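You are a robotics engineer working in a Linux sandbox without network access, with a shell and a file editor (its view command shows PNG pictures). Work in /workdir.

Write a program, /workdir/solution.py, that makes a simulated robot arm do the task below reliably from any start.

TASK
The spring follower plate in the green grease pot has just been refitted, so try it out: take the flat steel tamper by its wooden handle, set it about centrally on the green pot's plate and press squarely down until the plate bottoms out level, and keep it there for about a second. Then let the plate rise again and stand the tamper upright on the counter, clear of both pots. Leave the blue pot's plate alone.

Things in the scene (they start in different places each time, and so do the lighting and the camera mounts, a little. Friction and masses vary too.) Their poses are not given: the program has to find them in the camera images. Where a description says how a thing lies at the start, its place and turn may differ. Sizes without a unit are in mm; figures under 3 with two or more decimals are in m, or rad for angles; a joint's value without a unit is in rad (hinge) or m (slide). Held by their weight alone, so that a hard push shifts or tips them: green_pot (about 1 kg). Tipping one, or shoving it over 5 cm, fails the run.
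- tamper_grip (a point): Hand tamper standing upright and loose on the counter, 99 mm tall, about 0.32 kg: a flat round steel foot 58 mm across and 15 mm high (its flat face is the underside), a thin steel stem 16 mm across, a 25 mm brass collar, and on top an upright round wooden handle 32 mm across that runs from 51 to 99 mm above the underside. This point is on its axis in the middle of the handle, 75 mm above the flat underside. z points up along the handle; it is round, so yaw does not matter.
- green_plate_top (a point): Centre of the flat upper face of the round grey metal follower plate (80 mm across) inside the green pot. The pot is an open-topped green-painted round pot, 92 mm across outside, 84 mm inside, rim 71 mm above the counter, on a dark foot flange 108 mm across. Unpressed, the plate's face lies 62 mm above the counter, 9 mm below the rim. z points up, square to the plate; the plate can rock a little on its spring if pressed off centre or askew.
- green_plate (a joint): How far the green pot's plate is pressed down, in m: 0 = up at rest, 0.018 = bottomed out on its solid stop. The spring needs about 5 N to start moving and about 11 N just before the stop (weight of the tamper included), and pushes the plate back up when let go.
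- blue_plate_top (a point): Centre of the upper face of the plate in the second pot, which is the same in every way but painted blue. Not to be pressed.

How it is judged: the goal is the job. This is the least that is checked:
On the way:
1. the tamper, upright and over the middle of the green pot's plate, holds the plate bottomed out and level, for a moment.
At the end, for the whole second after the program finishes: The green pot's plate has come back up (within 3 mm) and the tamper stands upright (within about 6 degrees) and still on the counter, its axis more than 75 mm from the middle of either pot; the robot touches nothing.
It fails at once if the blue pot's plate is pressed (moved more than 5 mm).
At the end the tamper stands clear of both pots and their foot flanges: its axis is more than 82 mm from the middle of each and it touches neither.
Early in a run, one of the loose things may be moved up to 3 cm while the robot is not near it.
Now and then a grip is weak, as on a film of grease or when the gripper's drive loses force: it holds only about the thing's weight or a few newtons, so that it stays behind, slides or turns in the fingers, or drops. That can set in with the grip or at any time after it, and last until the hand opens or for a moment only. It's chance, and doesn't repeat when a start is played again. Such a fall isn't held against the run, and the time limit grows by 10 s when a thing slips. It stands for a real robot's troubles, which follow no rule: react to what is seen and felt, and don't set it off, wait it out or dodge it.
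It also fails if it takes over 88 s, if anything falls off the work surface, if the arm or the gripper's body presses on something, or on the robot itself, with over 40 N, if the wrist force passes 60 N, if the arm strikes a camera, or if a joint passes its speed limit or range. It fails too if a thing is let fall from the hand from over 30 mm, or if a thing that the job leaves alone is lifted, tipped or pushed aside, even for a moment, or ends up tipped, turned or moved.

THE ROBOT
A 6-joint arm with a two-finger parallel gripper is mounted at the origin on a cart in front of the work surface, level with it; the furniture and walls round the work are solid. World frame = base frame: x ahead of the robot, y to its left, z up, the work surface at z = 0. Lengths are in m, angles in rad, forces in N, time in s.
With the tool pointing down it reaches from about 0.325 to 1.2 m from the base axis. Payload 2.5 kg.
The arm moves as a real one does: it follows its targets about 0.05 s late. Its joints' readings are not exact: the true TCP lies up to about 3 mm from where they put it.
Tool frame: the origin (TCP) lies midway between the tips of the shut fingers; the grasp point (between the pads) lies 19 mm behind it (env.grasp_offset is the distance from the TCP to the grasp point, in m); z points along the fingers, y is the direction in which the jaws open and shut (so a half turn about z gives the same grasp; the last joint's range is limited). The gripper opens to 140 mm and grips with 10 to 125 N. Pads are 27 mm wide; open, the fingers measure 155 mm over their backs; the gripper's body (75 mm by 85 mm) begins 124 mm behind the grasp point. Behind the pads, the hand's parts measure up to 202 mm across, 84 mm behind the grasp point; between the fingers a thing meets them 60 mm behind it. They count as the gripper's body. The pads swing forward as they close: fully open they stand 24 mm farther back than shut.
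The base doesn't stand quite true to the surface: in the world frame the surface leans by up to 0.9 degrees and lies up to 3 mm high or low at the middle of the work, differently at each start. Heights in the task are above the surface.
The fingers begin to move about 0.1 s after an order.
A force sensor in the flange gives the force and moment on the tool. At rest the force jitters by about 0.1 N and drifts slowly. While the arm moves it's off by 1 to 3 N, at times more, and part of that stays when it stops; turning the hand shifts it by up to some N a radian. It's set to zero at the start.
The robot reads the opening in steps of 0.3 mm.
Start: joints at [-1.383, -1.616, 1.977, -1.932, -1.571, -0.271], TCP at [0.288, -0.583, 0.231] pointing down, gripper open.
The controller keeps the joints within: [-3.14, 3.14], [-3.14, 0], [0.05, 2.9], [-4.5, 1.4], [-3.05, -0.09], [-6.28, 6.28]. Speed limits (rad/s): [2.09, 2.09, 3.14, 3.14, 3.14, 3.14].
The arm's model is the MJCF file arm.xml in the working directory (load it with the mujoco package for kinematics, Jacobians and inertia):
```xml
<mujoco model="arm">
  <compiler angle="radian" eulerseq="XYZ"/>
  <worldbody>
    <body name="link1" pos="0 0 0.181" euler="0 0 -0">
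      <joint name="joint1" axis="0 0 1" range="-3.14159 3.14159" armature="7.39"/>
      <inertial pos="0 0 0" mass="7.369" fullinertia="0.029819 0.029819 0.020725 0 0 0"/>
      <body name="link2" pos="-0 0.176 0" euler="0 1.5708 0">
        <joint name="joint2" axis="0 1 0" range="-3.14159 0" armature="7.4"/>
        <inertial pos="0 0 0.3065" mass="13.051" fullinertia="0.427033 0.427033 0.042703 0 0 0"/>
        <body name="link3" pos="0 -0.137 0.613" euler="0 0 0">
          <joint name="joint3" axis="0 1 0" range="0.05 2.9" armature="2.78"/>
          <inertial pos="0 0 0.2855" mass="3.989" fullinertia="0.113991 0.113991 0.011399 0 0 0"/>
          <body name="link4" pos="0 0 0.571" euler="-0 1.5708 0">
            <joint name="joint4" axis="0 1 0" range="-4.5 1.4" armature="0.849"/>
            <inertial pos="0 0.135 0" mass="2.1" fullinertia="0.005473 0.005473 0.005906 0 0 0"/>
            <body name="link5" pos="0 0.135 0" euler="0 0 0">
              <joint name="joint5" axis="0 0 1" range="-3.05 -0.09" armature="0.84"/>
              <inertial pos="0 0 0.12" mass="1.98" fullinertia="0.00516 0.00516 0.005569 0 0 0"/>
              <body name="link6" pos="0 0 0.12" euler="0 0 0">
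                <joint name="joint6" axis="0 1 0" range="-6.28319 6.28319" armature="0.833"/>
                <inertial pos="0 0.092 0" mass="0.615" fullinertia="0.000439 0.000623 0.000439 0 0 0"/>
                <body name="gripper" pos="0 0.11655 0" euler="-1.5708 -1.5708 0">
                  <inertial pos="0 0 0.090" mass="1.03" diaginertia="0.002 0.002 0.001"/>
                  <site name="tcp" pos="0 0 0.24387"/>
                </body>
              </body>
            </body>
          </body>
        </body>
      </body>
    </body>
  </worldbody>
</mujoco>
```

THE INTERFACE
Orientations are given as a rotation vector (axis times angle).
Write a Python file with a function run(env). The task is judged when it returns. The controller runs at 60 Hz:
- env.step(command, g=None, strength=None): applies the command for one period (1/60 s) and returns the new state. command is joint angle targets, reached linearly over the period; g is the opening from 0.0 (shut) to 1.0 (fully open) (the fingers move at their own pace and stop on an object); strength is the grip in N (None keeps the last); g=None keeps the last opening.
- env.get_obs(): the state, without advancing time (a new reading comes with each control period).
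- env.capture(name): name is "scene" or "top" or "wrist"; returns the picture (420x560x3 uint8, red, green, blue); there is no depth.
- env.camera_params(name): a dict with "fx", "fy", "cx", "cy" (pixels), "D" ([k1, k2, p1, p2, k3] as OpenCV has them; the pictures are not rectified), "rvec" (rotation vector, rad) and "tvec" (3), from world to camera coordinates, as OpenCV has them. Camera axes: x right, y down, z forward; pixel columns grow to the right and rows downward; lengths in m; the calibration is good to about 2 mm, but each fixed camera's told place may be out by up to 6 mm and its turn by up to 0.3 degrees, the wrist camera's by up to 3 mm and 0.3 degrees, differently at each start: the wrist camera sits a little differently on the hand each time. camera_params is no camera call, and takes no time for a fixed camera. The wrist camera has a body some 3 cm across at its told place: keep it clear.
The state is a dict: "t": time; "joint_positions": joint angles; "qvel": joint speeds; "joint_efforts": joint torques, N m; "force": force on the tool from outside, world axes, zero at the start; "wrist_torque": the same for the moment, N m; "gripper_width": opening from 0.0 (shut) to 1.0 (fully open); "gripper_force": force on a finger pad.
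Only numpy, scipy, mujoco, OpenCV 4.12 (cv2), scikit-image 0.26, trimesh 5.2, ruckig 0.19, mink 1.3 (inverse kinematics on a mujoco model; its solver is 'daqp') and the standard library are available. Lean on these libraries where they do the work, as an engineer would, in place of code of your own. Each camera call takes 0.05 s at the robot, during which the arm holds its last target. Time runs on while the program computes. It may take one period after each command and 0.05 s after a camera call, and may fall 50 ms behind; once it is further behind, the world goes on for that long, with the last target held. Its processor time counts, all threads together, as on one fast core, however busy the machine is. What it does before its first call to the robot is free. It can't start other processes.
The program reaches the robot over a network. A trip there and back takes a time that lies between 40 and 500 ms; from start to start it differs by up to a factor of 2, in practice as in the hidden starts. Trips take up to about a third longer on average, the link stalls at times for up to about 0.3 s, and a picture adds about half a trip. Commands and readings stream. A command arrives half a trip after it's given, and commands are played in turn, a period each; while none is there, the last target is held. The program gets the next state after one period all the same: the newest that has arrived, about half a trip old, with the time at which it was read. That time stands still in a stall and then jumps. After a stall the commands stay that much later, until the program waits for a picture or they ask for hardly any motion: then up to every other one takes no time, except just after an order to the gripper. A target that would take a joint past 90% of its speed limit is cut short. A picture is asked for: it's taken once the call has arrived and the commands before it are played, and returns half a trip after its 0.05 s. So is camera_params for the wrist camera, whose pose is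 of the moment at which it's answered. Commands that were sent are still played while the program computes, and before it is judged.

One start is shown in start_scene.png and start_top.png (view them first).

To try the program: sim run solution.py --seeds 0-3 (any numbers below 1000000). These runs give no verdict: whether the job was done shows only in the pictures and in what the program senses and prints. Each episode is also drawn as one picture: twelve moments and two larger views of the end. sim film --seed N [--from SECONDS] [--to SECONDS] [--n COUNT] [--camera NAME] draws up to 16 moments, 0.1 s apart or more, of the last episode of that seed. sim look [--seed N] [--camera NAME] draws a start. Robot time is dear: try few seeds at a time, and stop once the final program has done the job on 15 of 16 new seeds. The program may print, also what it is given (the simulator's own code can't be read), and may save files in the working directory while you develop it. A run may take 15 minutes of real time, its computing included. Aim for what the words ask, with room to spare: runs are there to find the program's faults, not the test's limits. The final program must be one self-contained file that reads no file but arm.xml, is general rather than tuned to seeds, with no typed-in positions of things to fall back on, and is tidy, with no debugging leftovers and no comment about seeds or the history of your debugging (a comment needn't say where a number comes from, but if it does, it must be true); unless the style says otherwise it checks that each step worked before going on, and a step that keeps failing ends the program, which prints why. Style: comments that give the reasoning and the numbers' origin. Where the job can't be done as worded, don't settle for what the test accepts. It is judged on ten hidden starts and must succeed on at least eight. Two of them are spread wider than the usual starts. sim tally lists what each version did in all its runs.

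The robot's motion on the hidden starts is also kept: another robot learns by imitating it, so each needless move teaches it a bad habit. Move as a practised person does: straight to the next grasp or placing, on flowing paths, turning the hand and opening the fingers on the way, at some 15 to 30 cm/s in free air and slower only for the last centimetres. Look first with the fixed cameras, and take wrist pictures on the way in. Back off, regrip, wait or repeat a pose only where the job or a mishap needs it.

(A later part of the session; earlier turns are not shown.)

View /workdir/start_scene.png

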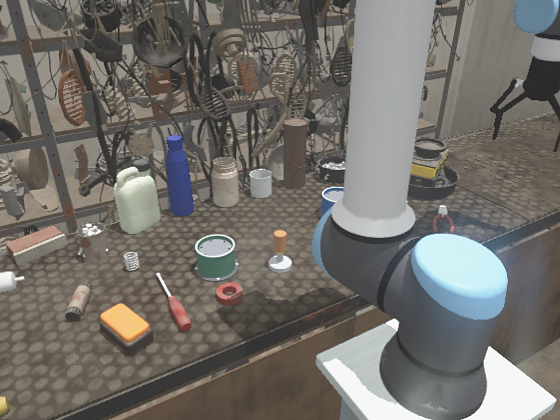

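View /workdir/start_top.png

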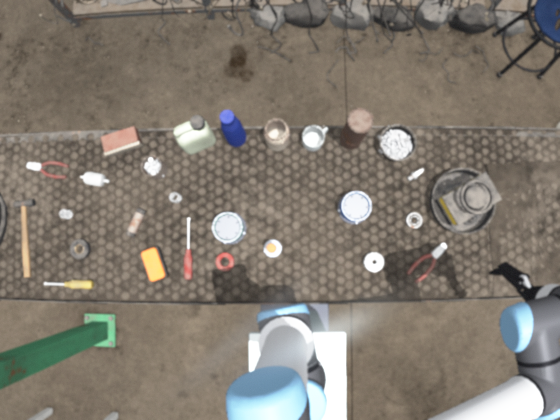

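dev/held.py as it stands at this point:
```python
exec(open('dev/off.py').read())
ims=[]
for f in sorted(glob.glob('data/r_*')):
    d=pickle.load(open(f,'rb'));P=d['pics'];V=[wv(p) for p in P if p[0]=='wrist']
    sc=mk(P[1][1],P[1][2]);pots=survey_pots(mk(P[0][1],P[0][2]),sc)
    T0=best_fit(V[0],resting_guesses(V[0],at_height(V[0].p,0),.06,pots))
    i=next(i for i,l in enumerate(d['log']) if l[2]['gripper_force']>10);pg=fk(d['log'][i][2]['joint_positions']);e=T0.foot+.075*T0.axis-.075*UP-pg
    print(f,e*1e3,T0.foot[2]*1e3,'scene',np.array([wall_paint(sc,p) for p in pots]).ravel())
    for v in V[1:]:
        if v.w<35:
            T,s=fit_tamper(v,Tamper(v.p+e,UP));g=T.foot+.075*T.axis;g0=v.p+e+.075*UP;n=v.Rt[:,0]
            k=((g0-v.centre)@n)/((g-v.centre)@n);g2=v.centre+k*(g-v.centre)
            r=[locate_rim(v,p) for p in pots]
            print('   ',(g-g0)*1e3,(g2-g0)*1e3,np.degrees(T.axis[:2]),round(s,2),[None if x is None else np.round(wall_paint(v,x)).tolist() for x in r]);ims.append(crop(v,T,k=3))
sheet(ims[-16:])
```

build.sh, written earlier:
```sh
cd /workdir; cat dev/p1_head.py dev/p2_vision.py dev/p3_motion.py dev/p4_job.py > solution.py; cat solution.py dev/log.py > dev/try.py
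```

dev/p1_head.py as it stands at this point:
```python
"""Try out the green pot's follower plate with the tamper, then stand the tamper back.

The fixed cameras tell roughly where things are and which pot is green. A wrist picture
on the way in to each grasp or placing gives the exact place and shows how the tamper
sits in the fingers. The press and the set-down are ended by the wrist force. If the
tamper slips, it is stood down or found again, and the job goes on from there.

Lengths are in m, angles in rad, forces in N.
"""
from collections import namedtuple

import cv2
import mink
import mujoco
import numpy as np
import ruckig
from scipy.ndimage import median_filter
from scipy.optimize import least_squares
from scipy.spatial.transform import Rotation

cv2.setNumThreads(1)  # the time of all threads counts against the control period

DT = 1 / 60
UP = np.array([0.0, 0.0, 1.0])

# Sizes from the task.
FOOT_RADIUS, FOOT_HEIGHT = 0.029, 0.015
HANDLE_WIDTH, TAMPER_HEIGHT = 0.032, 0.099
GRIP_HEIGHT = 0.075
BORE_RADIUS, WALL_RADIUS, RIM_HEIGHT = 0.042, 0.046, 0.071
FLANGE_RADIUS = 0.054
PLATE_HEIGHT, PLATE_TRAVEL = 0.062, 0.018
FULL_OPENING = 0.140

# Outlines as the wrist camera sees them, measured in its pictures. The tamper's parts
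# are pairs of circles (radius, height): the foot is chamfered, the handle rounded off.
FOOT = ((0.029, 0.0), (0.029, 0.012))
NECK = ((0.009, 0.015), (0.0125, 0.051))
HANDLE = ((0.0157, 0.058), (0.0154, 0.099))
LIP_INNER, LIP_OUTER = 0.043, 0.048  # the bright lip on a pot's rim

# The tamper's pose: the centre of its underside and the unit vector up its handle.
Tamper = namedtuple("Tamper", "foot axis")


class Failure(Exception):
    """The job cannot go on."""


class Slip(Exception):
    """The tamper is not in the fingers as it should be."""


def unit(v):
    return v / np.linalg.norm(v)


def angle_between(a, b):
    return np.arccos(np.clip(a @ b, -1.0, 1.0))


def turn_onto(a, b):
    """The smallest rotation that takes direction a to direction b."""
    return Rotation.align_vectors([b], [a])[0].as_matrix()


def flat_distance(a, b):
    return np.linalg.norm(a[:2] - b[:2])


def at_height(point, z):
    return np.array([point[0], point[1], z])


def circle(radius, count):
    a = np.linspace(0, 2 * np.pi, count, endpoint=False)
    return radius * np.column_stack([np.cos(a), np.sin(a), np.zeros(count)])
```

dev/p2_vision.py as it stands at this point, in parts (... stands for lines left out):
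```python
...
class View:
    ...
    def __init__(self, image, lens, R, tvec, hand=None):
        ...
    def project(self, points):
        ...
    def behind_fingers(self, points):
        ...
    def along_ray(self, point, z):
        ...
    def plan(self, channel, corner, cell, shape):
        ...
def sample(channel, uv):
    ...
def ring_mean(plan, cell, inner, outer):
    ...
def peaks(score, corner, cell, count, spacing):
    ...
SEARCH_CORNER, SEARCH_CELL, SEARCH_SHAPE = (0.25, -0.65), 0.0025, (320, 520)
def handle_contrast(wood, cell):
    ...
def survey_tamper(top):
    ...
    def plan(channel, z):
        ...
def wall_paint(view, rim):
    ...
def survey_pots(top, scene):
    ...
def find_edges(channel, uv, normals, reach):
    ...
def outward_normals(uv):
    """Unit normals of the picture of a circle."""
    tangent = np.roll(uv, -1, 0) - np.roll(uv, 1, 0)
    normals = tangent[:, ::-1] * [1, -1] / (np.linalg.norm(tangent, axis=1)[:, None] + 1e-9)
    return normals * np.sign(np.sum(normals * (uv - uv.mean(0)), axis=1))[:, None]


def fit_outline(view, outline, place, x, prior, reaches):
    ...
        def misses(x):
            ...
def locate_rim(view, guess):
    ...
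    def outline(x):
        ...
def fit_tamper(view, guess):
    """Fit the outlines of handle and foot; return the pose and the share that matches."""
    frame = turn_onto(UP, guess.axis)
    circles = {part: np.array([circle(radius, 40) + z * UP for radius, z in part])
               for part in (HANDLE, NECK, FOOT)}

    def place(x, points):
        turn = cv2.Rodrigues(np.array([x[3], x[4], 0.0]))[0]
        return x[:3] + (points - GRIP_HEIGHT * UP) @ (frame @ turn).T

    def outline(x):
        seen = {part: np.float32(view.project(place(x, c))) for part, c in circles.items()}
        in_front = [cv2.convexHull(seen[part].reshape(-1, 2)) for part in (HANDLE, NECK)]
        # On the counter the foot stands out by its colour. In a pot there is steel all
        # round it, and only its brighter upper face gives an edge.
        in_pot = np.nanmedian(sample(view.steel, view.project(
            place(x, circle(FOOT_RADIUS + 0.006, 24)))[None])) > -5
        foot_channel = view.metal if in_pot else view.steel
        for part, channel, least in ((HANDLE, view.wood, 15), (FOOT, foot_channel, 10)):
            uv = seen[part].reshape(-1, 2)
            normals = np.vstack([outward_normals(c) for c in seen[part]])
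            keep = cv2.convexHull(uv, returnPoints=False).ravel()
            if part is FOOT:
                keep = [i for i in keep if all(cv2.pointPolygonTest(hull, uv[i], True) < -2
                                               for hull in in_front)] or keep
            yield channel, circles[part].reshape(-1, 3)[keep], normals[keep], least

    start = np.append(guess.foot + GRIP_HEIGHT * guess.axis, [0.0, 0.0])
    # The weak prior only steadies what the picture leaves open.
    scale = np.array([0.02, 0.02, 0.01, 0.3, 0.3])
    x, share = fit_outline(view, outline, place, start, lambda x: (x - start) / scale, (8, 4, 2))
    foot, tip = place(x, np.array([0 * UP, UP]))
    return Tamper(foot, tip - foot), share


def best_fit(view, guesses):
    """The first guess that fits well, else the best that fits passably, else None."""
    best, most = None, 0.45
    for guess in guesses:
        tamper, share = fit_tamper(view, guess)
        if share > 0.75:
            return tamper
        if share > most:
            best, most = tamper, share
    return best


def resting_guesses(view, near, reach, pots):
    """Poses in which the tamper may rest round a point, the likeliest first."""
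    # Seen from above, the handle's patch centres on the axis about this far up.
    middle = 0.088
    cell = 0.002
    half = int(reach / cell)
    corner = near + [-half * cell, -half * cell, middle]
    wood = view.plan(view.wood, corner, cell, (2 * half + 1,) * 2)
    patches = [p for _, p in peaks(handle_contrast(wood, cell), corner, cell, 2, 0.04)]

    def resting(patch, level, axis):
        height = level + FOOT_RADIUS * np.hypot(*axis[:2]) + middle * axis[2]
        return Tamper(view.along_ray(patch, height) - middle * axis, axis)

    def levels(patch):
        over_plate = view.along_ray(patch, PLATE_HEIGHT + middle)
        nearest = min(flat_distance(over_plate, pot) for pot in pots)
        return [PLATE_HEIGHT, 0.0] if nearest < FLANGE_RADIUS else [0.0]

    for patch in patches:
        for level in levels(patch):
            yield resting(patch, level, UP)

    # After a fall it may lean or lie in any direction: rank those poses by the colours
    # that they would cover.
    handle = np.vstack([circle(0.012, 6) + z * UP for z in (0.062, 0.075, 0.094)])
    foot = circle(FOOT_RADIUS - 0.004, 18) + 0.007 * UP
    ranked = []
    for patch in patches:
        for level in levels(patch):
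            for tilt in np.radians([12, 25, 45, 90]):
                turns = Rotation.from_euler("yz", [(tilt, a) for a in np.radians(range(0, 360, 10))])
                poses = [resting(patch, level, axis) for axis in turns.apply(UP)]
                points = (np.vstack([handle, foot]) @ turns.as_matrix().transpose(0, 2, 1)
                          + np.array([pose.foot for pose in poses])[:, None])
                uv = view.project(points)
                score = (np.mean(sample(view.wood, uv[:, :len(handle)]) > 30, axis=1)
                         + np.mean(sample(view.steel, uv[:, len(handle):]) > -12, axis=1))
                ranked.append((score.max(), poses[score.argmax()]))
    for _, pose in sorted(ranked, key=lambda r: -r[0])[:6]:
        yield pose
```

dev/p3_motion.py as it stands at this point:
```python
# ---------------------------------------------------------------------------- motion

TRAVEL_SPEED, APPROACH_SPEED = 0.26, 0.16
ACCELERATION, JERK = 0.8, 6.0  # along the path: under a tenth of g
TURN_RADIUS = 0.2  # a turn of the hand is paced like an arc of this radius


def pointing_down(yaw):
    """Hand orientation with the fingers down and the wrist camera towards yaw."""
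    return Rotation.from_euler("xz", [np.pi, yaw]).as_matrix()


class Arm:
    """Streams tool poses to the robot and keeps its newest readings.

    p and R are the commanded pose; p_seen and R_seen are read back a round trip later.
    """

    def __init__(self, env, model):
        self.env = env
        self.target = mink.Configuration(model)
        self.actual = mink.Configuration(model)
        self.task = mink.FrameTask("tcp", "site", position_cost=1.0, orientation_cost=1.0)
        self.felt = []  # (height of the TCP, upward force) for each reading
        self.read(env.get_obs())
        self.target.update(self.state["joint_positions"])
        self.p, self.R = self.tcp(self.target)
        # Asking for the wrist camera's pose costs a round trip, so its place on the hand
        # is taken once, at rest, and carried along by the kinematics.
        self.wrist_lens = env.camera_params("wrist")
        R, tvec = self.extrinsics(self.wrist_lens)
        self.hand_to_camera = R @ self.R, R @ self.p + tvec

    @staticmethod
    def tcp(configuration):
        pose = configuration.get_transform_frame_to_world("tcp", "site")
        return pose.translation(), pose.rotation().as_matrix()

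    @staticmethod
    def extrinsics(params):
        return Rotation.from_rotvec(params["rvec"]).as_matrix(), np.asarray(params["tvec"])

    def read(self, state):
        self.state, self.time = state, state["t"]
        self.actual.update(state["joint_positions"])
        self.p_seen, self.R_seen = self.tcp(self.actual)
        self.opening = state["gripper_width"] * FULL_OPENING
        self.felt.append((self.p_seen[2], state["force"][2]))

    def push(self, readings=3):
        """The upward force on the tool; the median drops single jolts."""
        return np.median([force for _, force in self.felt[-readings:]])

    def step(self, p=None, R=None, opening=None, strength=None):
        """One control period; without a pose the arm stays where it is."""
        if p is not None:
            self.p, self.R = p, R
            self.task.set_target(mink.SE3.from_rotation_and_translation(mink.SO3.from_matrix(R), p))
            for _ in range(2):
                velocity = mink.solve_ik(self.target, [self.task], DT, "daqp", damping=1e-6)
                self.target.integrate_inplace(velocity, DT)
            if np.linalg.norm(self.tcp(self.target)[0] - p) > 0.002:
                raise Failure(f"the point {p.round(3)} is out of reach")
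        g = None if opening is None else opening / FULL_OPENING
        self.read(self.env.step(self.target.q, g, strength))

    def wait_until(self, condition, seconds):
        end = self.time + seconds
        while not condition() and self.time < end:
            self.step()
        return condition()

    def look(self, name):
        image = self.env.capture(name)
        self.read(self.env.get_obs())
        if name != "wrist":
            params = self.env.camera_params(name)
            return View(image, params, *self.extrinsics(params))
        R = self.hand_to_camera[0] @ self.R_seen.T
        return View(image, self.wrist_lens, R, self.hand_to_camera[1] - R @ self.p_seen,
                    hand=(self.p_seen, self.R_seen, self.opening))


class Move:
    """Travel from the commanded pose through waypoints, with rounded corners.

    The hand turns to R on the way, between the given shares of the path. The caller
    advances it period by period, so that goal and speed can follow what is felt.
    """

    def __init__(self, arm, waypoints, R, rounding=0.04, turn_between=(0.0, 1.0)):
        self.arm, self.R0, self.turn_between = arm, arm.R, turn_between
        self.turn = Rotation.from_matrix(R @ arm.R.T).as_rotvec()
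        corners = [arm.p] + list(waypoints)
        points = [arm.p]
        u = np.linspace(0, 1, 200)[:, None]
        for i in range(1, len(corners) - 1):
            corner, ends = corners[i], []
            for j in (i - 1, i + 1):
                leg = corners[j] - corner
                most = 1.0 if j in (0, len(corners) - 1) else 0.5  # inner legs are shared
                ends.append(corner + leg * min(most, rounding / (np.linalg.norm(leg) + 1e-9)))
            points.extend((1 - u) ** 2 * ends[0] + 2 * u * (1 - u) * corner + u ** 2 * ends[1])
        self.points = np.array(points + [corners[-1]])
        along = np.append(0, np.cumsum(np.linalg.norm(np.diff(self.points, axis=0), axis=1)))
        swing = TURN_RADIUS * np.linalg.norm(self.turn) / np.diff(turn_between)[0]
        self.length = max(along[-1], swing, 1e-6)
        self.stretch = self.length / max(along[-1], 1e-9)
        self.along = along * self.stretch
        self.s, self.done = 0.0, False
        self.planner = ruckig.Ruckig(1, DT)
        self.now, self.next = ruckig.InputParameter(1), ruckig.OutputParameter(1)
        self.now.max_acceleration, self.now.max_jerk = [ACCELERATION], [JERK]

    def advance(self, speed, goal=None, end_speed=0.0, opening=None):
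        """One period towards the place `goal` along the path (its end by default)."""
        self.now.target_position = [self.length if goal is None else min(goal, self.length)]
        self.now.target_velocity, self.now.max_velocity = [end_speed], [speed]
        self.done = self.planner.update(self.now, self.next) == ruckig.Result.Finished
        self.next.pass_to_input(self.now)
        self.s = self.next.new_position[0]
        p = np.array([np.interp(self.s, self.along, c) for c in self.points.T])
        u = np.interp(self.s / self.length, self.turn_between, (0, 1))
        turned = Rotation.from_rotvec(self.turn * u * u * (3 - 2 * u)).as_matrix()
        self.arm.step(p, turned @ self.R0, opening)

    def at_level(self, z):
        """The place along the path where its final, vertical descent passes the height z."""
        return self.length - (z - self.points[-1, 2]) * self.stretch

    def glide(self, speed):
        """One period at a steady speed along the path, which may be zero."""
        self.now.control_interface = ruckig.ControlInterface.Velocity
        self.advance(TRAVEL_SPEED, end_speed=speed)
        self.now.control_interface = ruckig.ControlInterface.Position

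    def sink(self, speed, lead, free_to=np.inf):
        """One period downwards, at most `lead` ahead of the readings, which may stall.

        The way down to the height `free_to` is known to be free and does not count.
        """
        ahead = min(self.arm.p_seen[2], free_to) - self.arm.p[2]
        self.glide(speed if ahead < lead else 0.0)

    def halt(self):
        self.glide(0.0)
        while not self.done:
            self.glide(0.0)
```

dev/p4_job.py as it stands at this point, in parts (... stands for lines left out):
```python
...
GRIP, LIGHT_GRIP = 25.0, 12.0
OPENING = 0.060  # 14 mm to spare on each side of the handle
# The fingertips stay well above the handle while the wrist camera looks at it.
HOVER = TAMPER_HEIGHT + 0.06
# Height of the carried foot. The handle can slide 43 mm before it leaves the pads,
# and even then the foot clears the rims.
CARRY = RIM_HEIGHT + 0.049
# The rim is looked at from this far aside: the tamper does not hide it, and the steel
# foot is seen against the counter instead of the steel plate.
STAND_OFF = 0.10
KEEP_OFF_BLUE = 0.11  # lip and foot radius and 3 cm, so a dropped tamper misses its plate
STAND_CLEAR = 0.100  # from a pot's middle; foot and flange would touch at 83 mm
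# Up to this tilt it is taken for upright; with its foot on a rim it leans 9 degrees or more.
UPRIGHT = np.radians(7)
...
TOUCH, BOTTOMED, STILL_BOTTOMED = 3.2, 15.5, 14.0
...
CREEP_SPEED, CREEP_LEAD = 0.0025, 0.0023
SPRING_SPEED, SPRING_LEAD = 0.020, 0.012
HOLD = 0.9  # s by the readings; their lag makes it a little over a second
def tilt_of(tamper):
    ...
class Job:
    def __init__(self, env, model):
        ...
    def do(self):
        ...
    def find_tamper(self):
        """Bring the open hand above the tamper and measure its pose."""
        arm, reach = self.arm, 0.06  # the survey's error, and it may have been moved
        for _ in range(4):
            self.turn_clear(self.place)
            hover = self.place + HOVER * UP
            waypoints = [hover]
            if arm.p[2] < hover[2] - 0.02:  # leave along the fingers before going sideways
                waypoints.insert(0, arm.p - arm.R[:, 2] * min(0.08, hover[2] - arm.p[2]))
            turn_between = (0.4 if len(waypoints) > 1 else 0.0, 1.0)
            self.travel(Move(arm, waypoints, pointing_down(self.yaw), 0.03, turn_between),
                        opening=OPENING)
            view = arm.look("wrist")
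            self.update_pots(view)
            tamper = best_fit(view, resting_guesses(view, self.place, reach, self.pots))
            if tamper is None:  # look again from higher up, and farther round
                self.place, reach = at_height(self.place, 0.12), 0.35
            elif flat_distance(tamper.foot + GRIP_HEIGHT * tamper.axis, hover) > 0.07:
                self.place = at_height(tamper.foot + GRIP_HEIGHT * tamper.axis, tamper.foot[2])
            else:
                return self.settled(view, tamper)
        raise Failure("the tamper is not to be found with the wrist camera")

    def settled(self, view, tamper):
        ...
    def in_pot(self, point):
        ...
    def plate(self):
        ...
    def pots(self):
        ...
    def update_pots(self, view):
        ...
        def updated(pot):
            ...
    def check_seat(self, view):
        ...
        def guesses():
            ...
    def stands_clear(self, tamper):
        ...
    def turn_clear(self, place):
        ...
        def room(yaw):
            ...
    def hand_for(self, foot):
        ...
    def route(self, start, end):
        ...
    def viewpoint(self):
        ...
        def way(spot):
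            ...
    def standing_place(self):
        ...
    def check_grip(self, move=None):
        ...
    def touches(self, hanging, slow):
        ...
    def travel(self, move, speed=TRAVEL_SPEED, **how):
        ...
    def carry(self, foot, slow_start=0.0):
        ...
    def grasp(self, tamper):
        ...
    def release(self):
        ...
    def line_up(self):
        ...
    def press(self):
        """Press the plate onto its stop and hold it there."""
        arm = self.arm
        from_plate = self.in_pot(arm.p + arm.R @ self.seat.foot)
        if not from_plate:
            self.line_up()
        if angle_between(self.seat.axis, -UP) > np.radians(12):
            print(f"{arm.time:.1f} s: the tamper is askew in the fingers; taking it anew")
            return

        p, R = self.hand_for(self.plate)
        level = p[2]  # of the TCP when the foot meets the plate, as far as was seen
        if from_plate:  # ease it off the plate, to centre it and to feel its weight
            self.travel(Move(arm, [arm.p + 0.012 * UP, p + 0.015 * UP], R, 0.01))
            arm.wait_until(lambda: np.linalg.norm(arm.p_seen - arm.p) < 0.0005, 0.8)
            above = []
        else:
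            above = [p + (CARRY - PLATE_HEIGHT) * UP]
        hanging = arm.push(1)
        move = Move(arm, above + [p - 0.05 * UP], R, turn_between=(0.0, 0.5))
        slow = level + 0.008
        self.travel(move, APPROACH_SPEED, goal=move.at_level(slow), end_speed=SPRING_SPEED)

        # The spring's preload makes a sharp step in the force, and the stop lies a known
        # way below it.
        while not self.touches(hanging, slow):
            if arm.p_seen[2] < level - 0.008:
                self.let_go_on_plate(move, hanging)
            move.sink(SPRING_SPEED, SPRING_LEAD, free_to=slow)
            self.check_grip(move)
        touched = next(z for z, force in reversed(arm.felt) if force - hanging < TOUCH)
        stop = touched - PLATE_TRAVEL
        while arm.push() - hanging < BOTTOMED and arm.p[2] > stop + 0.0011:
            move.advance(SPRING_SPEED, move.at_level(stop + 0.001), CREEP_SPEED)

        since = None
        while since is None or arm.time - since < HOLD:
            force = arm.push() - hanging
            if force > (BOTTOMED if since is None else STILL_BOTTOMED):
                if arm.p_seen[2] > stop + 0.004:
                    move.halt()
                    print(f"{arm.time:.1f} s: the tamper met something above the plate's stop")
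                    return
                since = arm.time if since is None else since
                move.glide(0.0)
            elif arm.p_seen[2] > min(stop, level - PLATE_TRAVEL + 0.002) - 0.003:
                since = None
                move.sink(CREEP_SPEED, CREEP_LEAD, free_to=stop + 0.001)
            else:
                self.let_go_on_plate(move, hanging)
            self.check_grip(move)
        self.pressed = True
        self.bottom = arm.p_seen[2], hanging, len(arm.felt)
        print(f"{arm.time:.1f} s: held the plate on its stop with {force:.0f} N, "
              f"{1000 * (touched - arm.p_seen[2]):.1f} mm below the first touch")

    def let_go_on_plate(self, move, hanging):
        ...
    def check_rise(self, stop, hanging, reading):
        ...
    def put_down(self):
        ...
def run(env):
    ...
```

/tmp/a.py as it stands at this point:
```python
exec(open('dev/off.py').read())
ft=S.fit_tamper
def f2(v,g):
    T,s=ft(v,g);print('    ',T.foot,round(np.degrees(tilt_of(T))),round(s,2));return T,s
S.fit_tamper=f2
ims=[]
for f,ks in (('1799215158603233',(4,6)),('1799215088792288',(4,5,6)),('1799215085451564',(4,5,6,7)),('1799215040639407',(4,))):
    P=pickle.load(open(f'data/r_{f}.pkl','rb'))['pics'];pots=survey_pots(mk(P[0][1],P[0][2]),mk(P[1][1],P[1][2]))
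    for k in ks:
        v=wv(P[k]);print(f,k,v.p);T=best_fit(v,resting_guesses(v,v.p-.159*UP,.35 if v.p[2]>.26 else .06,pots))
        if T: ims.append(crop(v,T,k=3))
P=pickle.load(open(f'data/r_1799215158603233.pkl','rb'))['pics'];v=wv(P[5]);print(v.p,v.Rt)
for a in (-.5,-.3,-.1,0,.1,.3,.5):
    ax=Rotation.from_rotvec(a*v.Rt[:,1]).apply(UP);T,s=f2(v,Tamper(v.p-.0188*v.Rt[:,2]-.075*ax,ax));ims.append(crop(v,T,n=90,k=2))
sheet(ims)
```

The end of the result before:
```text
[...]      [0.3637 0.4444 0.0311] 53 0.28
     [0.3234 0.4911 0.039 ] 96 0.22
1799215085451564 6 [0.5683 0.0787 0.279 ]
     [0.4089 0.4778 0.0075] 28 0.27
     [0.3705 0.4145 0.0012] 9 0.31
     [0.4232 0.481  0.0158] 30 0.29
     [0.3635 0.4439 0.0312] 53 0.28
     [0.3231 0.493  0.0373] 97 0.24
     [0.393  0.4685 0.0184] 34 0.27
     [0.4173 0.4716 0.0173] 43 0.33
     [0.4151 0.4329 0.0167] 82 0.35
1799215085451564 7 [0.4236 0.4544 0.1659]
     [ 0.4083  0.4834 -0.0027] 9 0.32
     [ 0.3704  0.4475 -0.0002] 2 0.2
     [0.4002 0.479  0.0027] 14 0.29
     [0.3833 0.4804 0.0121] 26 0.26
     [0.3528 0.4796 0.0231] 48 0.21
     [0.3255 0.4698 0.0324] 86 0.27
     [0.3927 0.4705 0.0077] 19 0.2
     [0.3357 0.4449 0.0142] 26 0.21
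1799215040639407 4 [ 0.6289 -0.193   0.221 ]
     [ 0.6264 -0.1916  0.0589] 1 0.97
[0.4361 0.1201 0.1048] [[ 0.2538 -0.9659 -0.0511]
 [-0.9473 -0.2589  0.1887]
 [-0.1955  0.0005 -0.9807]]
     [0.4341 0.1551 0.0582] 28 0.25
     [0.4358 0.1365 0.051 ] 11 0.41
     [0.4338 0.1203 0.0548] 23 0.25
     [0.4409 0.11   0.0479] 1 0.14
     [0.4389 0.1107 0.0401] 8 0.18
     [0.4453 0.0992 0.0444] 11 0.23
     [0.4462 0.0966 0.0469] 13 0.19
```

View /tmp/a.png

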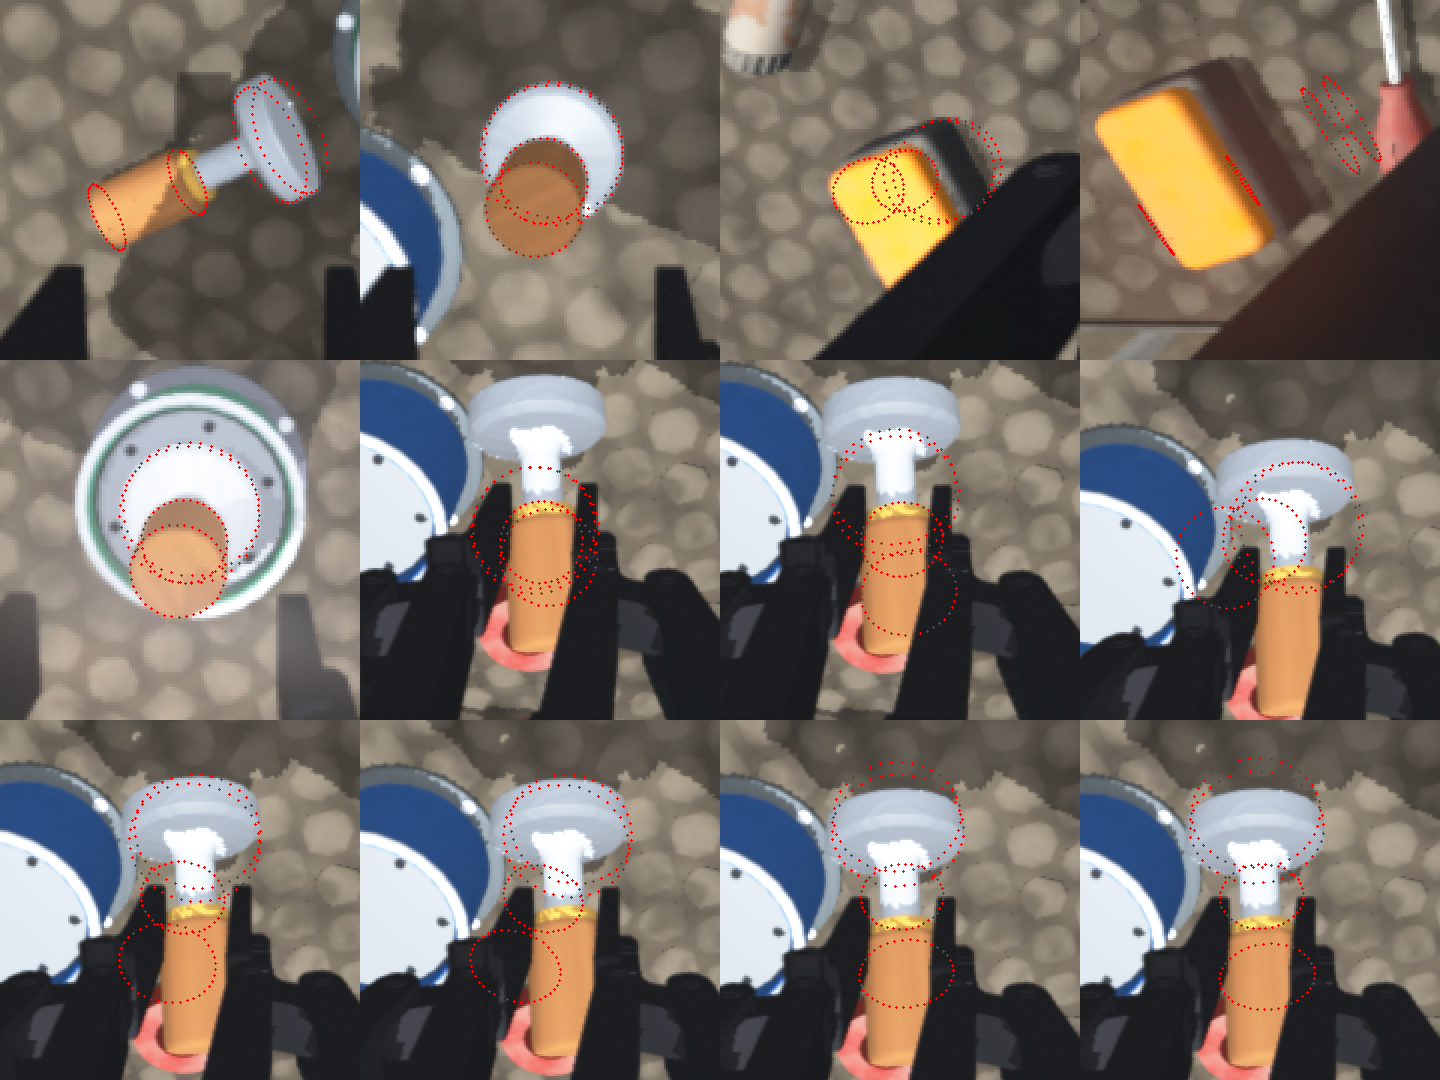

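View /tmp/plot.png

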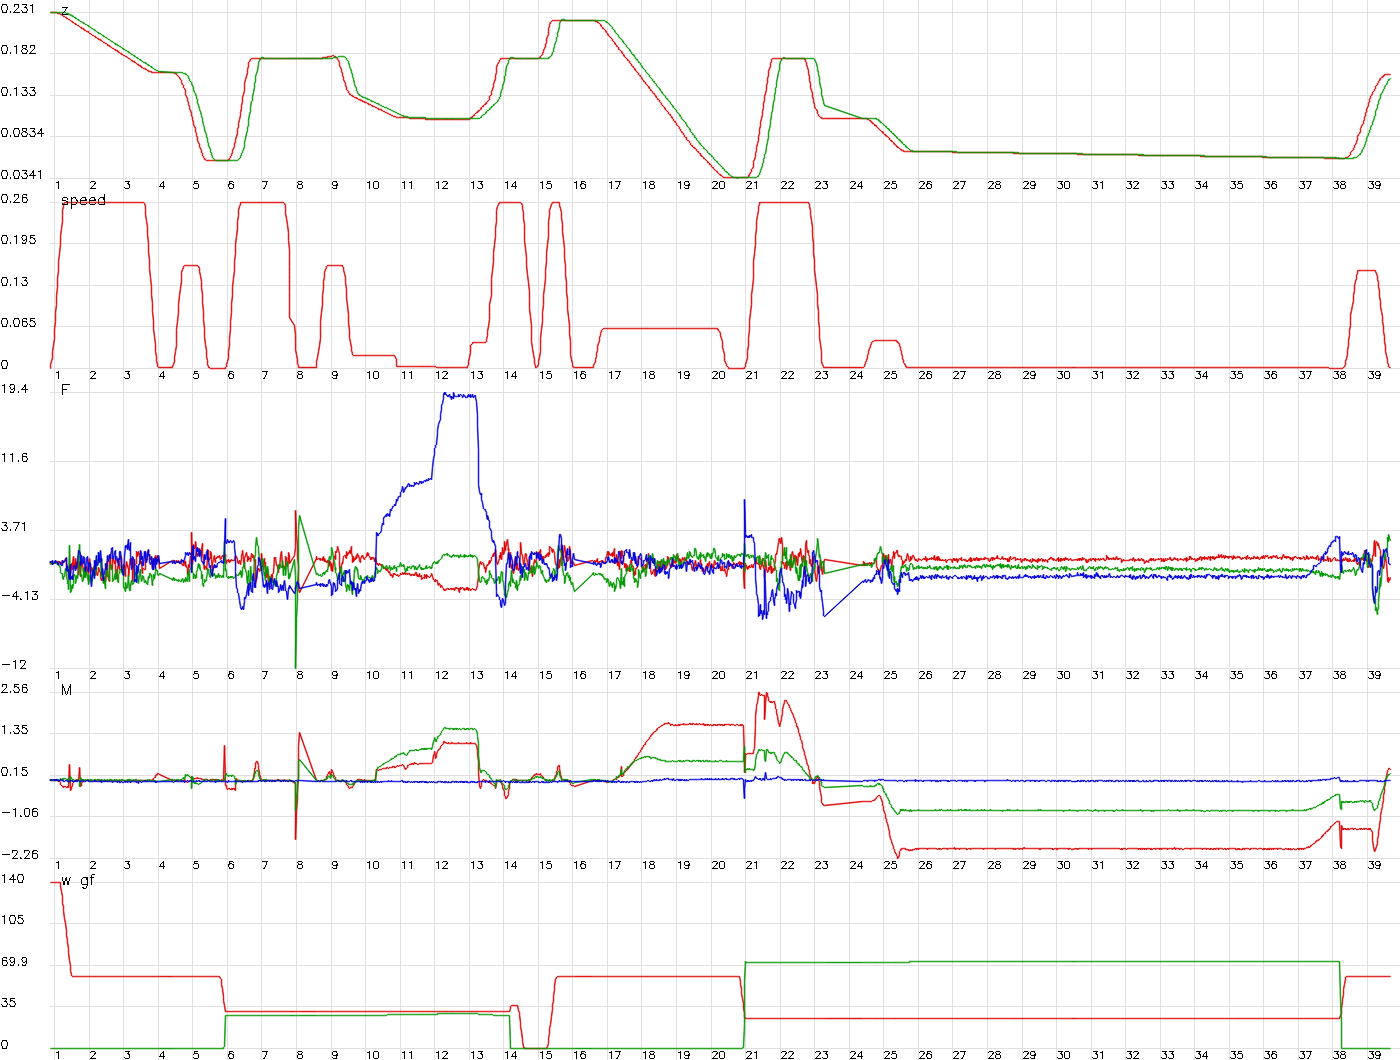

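```bash
cd /workdir; python - <<'E'
s=open('dev/p1_head.py').read()
s=s.replace("# are pairs of circles (radius, height): the foot is chamfered, the handle rounded off.","# are stacks of circles (radius, height): the foot is chamfered, the handle tapers below.")
s=s.replace("FOOT = ((0.029, 0.0), (0.029, 0.012))","FOOT = ((0.029, 0.0), (0.029, 0.012), (0.025, 0.015))")
s=s.replace("HANDLE = ((0.0157, 0.058), (0.0154, 0.099))","HANDLE = ((0.0120, 0.049), (0.0157, 0.058), (0.0154, 0.099))")
open('dev/p1_head.py','w').write(s)
s=open('dev/p2_vision.py').read()
s=s.replace('"""Unit normals of the picture of a circle."""','"""Unit normals of a closed convex outline in a picture."""')
a=s.index("            uv = seen[part].reshape(-1, 2)");b=s.index("    start = np.append(guess.foot")
s=s[:a]+'''            uv = seen[part].reshape(-1, 2)
            hull = cv2.convexHull(uv, returnPoints=False).ravel()
            free = np.array([part is HANDLE or all(cv2.pointPolygonTest(other, uv[i], True) < -2
                                                   for other in in_front) for i in hull])
            if free.any():
                yield (channel, circles[part].reshape(-1, 3)[hull][free],
                       outward_normals(uv[hull])[free], least)

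'''+s[b:]
s=s.replace("best, most = None, 0.45","best, most = None, 0.55  # other orange things reach about 0.5")
a=s.index("    def resting(patch");b=s.index("    def levels")
s=s[:a]+'''    def resting(patch, level, axis):
        along = GRIP_HEIGHT + (middle - GRIP_HEIGHT) * axis[2]
        height = level + FOOT_RADIUS * np.hypot(*axis[:2]) + along * axis[2]
        return Tamper(view.along_ray(patch, height) - along * axis, axis)

'''+s[b:]
s=s.replace("np.radians([12, 25, 45, 90])","np.radians([12, 25, 50, 90, 99])")
s=s.replace('''                score = (np.mean(sample(view.wood, uv[:, :len(handle)]) > 30, axis=1)
                         + np.mean(sample(view.steel, uv[:, len(handle):]) > -12, axis=1))
''','''                on_handle, on_foot = np.split(uv, [len(handle)], axis=1)
                # The fingers are as grey as steel, but dark.
                steel = (sample(view.steel, on_foot) > -12) & (sample(view.metal, on_foot) > 80)
                score = np.mean(sample(view.wood, on_handle) > 30, axis=1) + steel.mean(axis=1)
''')
s=s.replace("    foot = circle(FOOT_RADIUS - 0.004, 18) + 0.007 * UP\n","    foot = np.vstack([circle(FOOT_RADIUS - 0.004, 18) + 0.007 * UP, circle(0.004, 4) + 0.03 * UP])\n")
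open('dev/p2_vision.py','w').write(s)

s=open('dev/p3_motion.py').read()
s=s.replace("        self.glide(speed if ahead < lead else 0.0)","        self.glide(speed * self.stretch if ahead < lead else 0.0)")
open('dev/p3_motion.py','w').write(s)

s=open('dev/p4_job.py').read()
s=s.replace("            above = [p + (CARRY - PLATE_HEIGHT) * UP]","            above = [p + (CROSSING - PLATE_HEIGHT) * UP]")
s=s.replace("move = Move(arm, above + [p - 0.05 * UP], R, turn_between=(0.0, 0.5))","move = Move(arm, above + [p - 0.05 * UP], R, 0.02, (0.0, 0.5))")
s=s.replace("# The rim is looked at","""# With the seat just measured, it crosses the green rim lower. Should it slip there, it
# lands while the pads still guide the handle; a free fall onto the rim can flip it over.
CROSSING = RIM_HEIGHT + 0.024
# The rim is looked at""")
s=s.replace('''            if tamper is None:  # look again from higher up, and farther round
''','''            if tamper is None:  # look again from higher up, and farther round
                if hover[2] > HOVER + 0.1:
                    break
''')
s=s.replace('raise Failure("the tamper is not to be found with the wrist camera")','raise Failure("the tamper is out of sight, or lies so that it cannot be taken")')
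open('dev/p4_job.py','w').write(s)
E
sh dev/build.sh; sed -i 's/for a in (-.5,-.3,-.1,0,.1,.3,.5)/for a in (-.75,-.45,.45,.75)/' /tmp/a.py; python /tmp/a.py;  mkdir -p data/old; mv data/r_17992150[48]* data/r_1799215158* data/old; python dev/held.py
```

```bash
cd /workdir; sed -i 's#data/r_#data/old/r_#g' /tmp/a.py; python /tmp/a.py >/dev/null
```

View /tmp/a.png

```text
1799215158603233 4 [ 0.5844 -0.1605  0.221 ]
     [ 0.5887 -0.1399  0.0009] 10 0.25
     [ 0.6288 -0.1932  0.0033] 9 0.2
     [ 0.6008 -0.1866  0.0351] 102 0.83
1799215158603233 6 [0.4352 0.115  0.1575]
     [ 0.4411  0.1027 -0.0012] 0 1.0
1799215088792288 4 [0.5769 0.1594 0.221 ]
     [0.5318 0.1389 0.0013] 6 0.2
     [0.634  0.1208 0.0012] 8 0.11
     [0.567  0.1452 0.024 ] 39 0.24
     [0.588  0.1488 0.034 ] 57 0.24
     [0.5737 0.1568 0.0436] 101 0.23
     [0.5696 0.1563 0.0342] 103 0.22
     [0.5925 0.163  0.0261] 51 0.18
     [0.5939 0.1727 0.0237] 89 0.11
1799215088792288 5 [0.5769 0.1594 0.279 ]
     [0.413  0.4556 0.0026] 17 0.32
     [ 0.6513  0.2245 -0.0003] 12 0.37
     [0.5916 0.1996 0.0225] 78 0.23
     [0.6037 0.1958 0.0705] 126 0.28
     [0.6005 0.2101 0.0099] 32 0.36
     [0.6074 0.2079 0.0194] 28 0.38
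     [0.6126 0.2126 0.01  ] 24 0.21
     [0.4219 0.4276 0.0347] 105 0.29
1799215088792288 6 [0.4377 0.4482 0.1696]
     [0.4224 0.4828 0.0039] 5 0.24
     [0.3618 0.4548 0.0026] 13 0.22
     [0.4072 0.4754 0.0066] 14 0.3
     [0.3951 0.471  0.0168] 22 0.25
     [0.3601 0.4819 0.014 ] 44 0.27
     [0.3324 0.4663 0.0389] 102 0.27
     [0.4667 0.5164 0.0027] 81 0.33
     [0.3638 0.3877 0.0272] 95 0.36
1799215085451564 4 [0.5683 0.0787 0.221 ]
     [0.6178 0.0321 0.0005] 6 0.08
     [0.5163 0.0267 0.0005] 7 0.07
     [0.6096 0.0993 0.031 ] 59 0.18
     [0.6099 0.0975 0.0035] 71 0.12
     [0.6148 0.0975 0.0544] 119 0.11
     [0.5577 0.0628 0.0377] 63 0.2
     [0.6038 0.0575 0.0087] 16 0.14
     [0.5488 0.0546 0.0351] 91 0.16
1799215085451564 5 [0.5683 0.0786 0.279 ]
     [0.3799 0.4151 0.0003] 5 0.25
     [0.4373 0.4161 0.0054] 22 0.16
     [0.2723 0.4866 0.0426] 111 0.33
     [0.2878 0.5184 0.0151] 79 0.34
     [0.3999 0.4681 0.0192] 35 0.27
     [0.3152 0.4244 0.0281] 56 0.33
     [0.4201 0.4798 0.0153] 30 0.26
     [0.3608 0.4452 0.0275] 54 0.26
1799215085451564 6 [0.5683 0.0787 0.279 ]
     [0.4466 0.4299 0.0048] 17 0.07
     [0.3763 0.4152 0.0002] 6 0.27
     [0.28   0.5318 0.0113] 86 0.26
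     [0.2879 0.5176 0.0159] 79 0.33
     [0.4228 0.481  0.0155] 30 0.27
     [0.3611 0.4454 0.0273] 54 0.24
     [0.324  0.4886 0.0261] 87 0.32
     [0.3319 0.4709 0.0477] 107 0.35
1799215085451564 7 [0.4236 0.4544 0.1659]
     [ 0.4085  0.4836 -0.0028] 9 0.3
     [ 0.3704  0.4475 -0.0003] 2 0.2
     [0.4002 0.479  0.0028] 14 0.29
     [0.3836 0.4805 0.012 ] 26 0.26
     [0.3527 0.4804 0.0256] 48 0.13
     [0.4754 0.4896 0.0265] 85 0.12
     [0.4569 0.4863 0.0646] 125 0.17
     [0.3935 0.4668 0.0067] 17 0.23
1799215040639407 4 [ 0.6289 -0.193   0.221 ]
     [ 0.6264 -0.1916  0.0589] 1 0.97
[0.4361 0.1201 0.1048] [[ 0.2538 -0.9659 -0.0511]
 [-0.9473 -0.2589  0.1887]
 [-0.1955  0.0005 -0.9807]]
     [0.4277 0.1658 0.0703] 45 0.11
     [0.4373 0.1474 0.0548] 21 0.24
     [0.4467 0.0948 0.0508] 15 0.15
     [0.4553 0.0584 0.0788] 53 0.08
data/r_1799214044103969.pkl [ -0.1104   0.101  -56.1525] -0.09386251529296119 scene [ 15.0803 -13.6528  -3.2702  25.2325]
    [ -2.1984   0.3192 -14.0015] [-0.005  -0.2636 -8.4628] [-3.927   0.6068] 0.76 [[21.0, -17.0], None]
    [ 0.7111 -0.2266 -6.116 ] [ 0.018  -0.0416 -7.8773] [ 0.9346 -0.6177] 0.96 [[18.0, -18.0], None]
    [ 0.373  -0.3996 -7.3046] [-0.0047 -0.2995 -8.2576] [-0.1391 -0.4971] 1.0 [[25.0, -21.0], None]
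data/r_1799214053636307.pkl [  0.1573  -0.1485 -55.4572] 0.5396551128005328 scene [ 16.0471 -13.1252  -4.5347  23.4467]
    [ 1.7635 -1.2967  3.8283] [-0.0004 -0.8458 -0.4542] [ 3.5347 -1.4016] 0.87 [[21.0, -20.0], [-7.0, 36.0]]
    [ 1.1231 -1.1048  2.9885] [-0.0004 -0.8154  0.245 ] [ 3.7132 -1.4091] 0.91 [[22.0, -20.0], [-6.0, 31.0]]
    [ 0.3151 -0.9533  0.0923] [-0.0005 -0.8727 -0.6748] [ 1.1429 -0.6827] 0.95 [[25.0, -20.0], None]
data/r_1799214614099749.pkl [  0.7294  -0.3175 -53.6546] 1.2676741574380452 scene [  0.6242 -19.4103  -5.1957  38.7684]
    [ 1.8617 -0.5742  2.1279] [-0.0013 -0.0795 -2.4343] [ 1.2891 -0.0545] 0.87 [[17.0, -20.0], None]
    [ 1.5045 -0.4748  1.38  ] [-0.0016 -0.0759 -2.3043] [ 1.0883 -0.0687] 0.98 [None, [-8.0, 50.0]]
data/r_1799214616906954.pkl [  0.0516  -0.0104 -56.1367] -1.1577395308126348 scene [13.6992 -6.7666 -5.6914 27.425 ]
    [ 1.2261 -1.2179  2.4149] [-0.0003 -0.9028 -0.5737] [ 1.1251 -0.4841] 1.0 [[13.0, -19.0], [-21.0, 27.0]]
    [ 0.8042 -1.3957  1.0388] [-0.0004 -1.1919 -0.9255] [ 0.9477 -0.7343] 1.0 [[12.0, -20.0], [-18.0, 29.0]]
    [ 1.2616 -1.2569  2.5354] [-0.0003 -0.9331 -0.5399] [ 1.1135 -0.4947] 1.0 [[13.0, -20.0], [-21.0, 27.0]]
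    [ 0.7642 -1.0248  1.055 ] [-0.0004 -0.8282 -0.8104] [ 0.8945 -0.483 ] 1.0 [None, [-17.0, 33.0]]
data/r_1799214622759027.pkl [ -0.3011   0.0592 -57.1178] -0.3282102995438019 scene [ 15.9972 -14.9004   0.     -19.25  ]
    [-1.052  -1.5994 -4.2884] [-0.0009 -1.8567 -1.7124] [ 0.2869 -0.3691] 0.85 [[22.0, -20.0], [-0.0, 74.0]]
    [-0.3598 -1.8795 -2.344 ] [-0.0008 -1.9672 -1.4648] [ 0.4589 -0.7489] 0.98 [None, [-4.0, 50.0]]
data/r_1799214864579731.pkl [ -0.0067   0.0257 -56.2183] -2.1702245222764427 scene [ 18.9477 -11.5637  -1.4689 -16.7857]
    [ 0.0091 -0.1688 -2.0999] [-0.0012 -0.1661 -2.125 ] [ 1.1016 -0.4267] 0.92 [[29.0, -15.0], [0.0, 60.0]]
    [-0.0128 -0.2127 -1.9499] [-0.0012 -0.2158 -1.9213] [ 1.0371 -0.451 ] 1.0 [None, None]
data/r_1799214866803577.pkl [ -0.0624  -0.0287 -56.2149] -1.5532731150543073 scene [ 13.2753 -15.766   -1.2837  20.2094]
    [ 1.0938 -0.9507  0.7196] [-0.0013 -0.6665 -1.9634] [ 0.9914 -0.4827] 1.0 [[21.0, -21.0], [-0.0, 34.0]]
    [ 1.0554 -0.9453  0.673 ] [-0.0013 -0.6725 -1.9148] [ 0.958  -0.4615] 1.0 [None, [0.0, 48.0]]
data/r_1799214876067553.pkl [  0.0038  -0.0201 -56.188 ] 0.7404056804274917 scene [ 16.9496 -14.9849  -3.8996  16.9059]
    [ 0.1282 -0.5667  0.5239] [ 0.0002 -0.5334  0.2136] [ 1.7779 -0.6173] 0.73 [[21.0, -21.0], [-10.0, 33.0]]
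    [ 0.2501 -0.4421  1.205 ] [ 0.0003 -0.3764  0.6002] [ 1.8676 -0.426 ] 0.77 [[17.0, -18.0], [-6.0, 33.0]]
data/r_1799214888878890.pkl [  0.0082  -0.0447 -56.1823] -2.9657930714040575 scene [ 13.     -11.0015  -5.1092  17.3521]
    [ 0.8435 -1.8094  0.9914] [-0.0006 -1.6    -1.0697] [ 1.3135 -0.7204] 0.9 [[15.0, -21.0], [-5.0, 28.0]]
    [ 2.0354 -1.0827  1.9824] [ 0.8256 -1.4307 -1.0001] [ 1.7118 -0.0855] 0.96 [[17.0, -19.0], [-12.0, 37.0]]
data/r_1799214904721102.pkl [ -0.0767   0.1259 -56.2819] -0.27578239467977717 scene [ 20.8024 -16.6937  -5.5402  26.9423]
    [0.8126 0.054  0.4109] [-0.001   0.2749 -1.5792] [ 1.6638 -0.4319] 0.89 [[25.0, -20.0], None]
    [ 0.8335 -0.0067  0.4855] [-0.0008  0.2201 -1.5556] [ 1.7117 -0.4654] 1.0 [None, [0.0, 33.0]]
data/r_1799214906586197.pkl [ -0.0597  -0.0572 -56.1929] 5.092832863890978 scene [ 11.6242 -10.876   -5.3287  13.2797]
    [ 0.6793 -2.9961 -0.0275] [-0.0009 -2.8379 -1.6919] [ 1.8228 -0.7439] 1.0 [[22.0, -20.0], [0.0, 29.0]]
    [ 0.4308 -3.0237 -0.2149] [-0.0007 -2.9236 -1.269 ] [ 2.1071 -0.5678] 1.0 [None, None]
```

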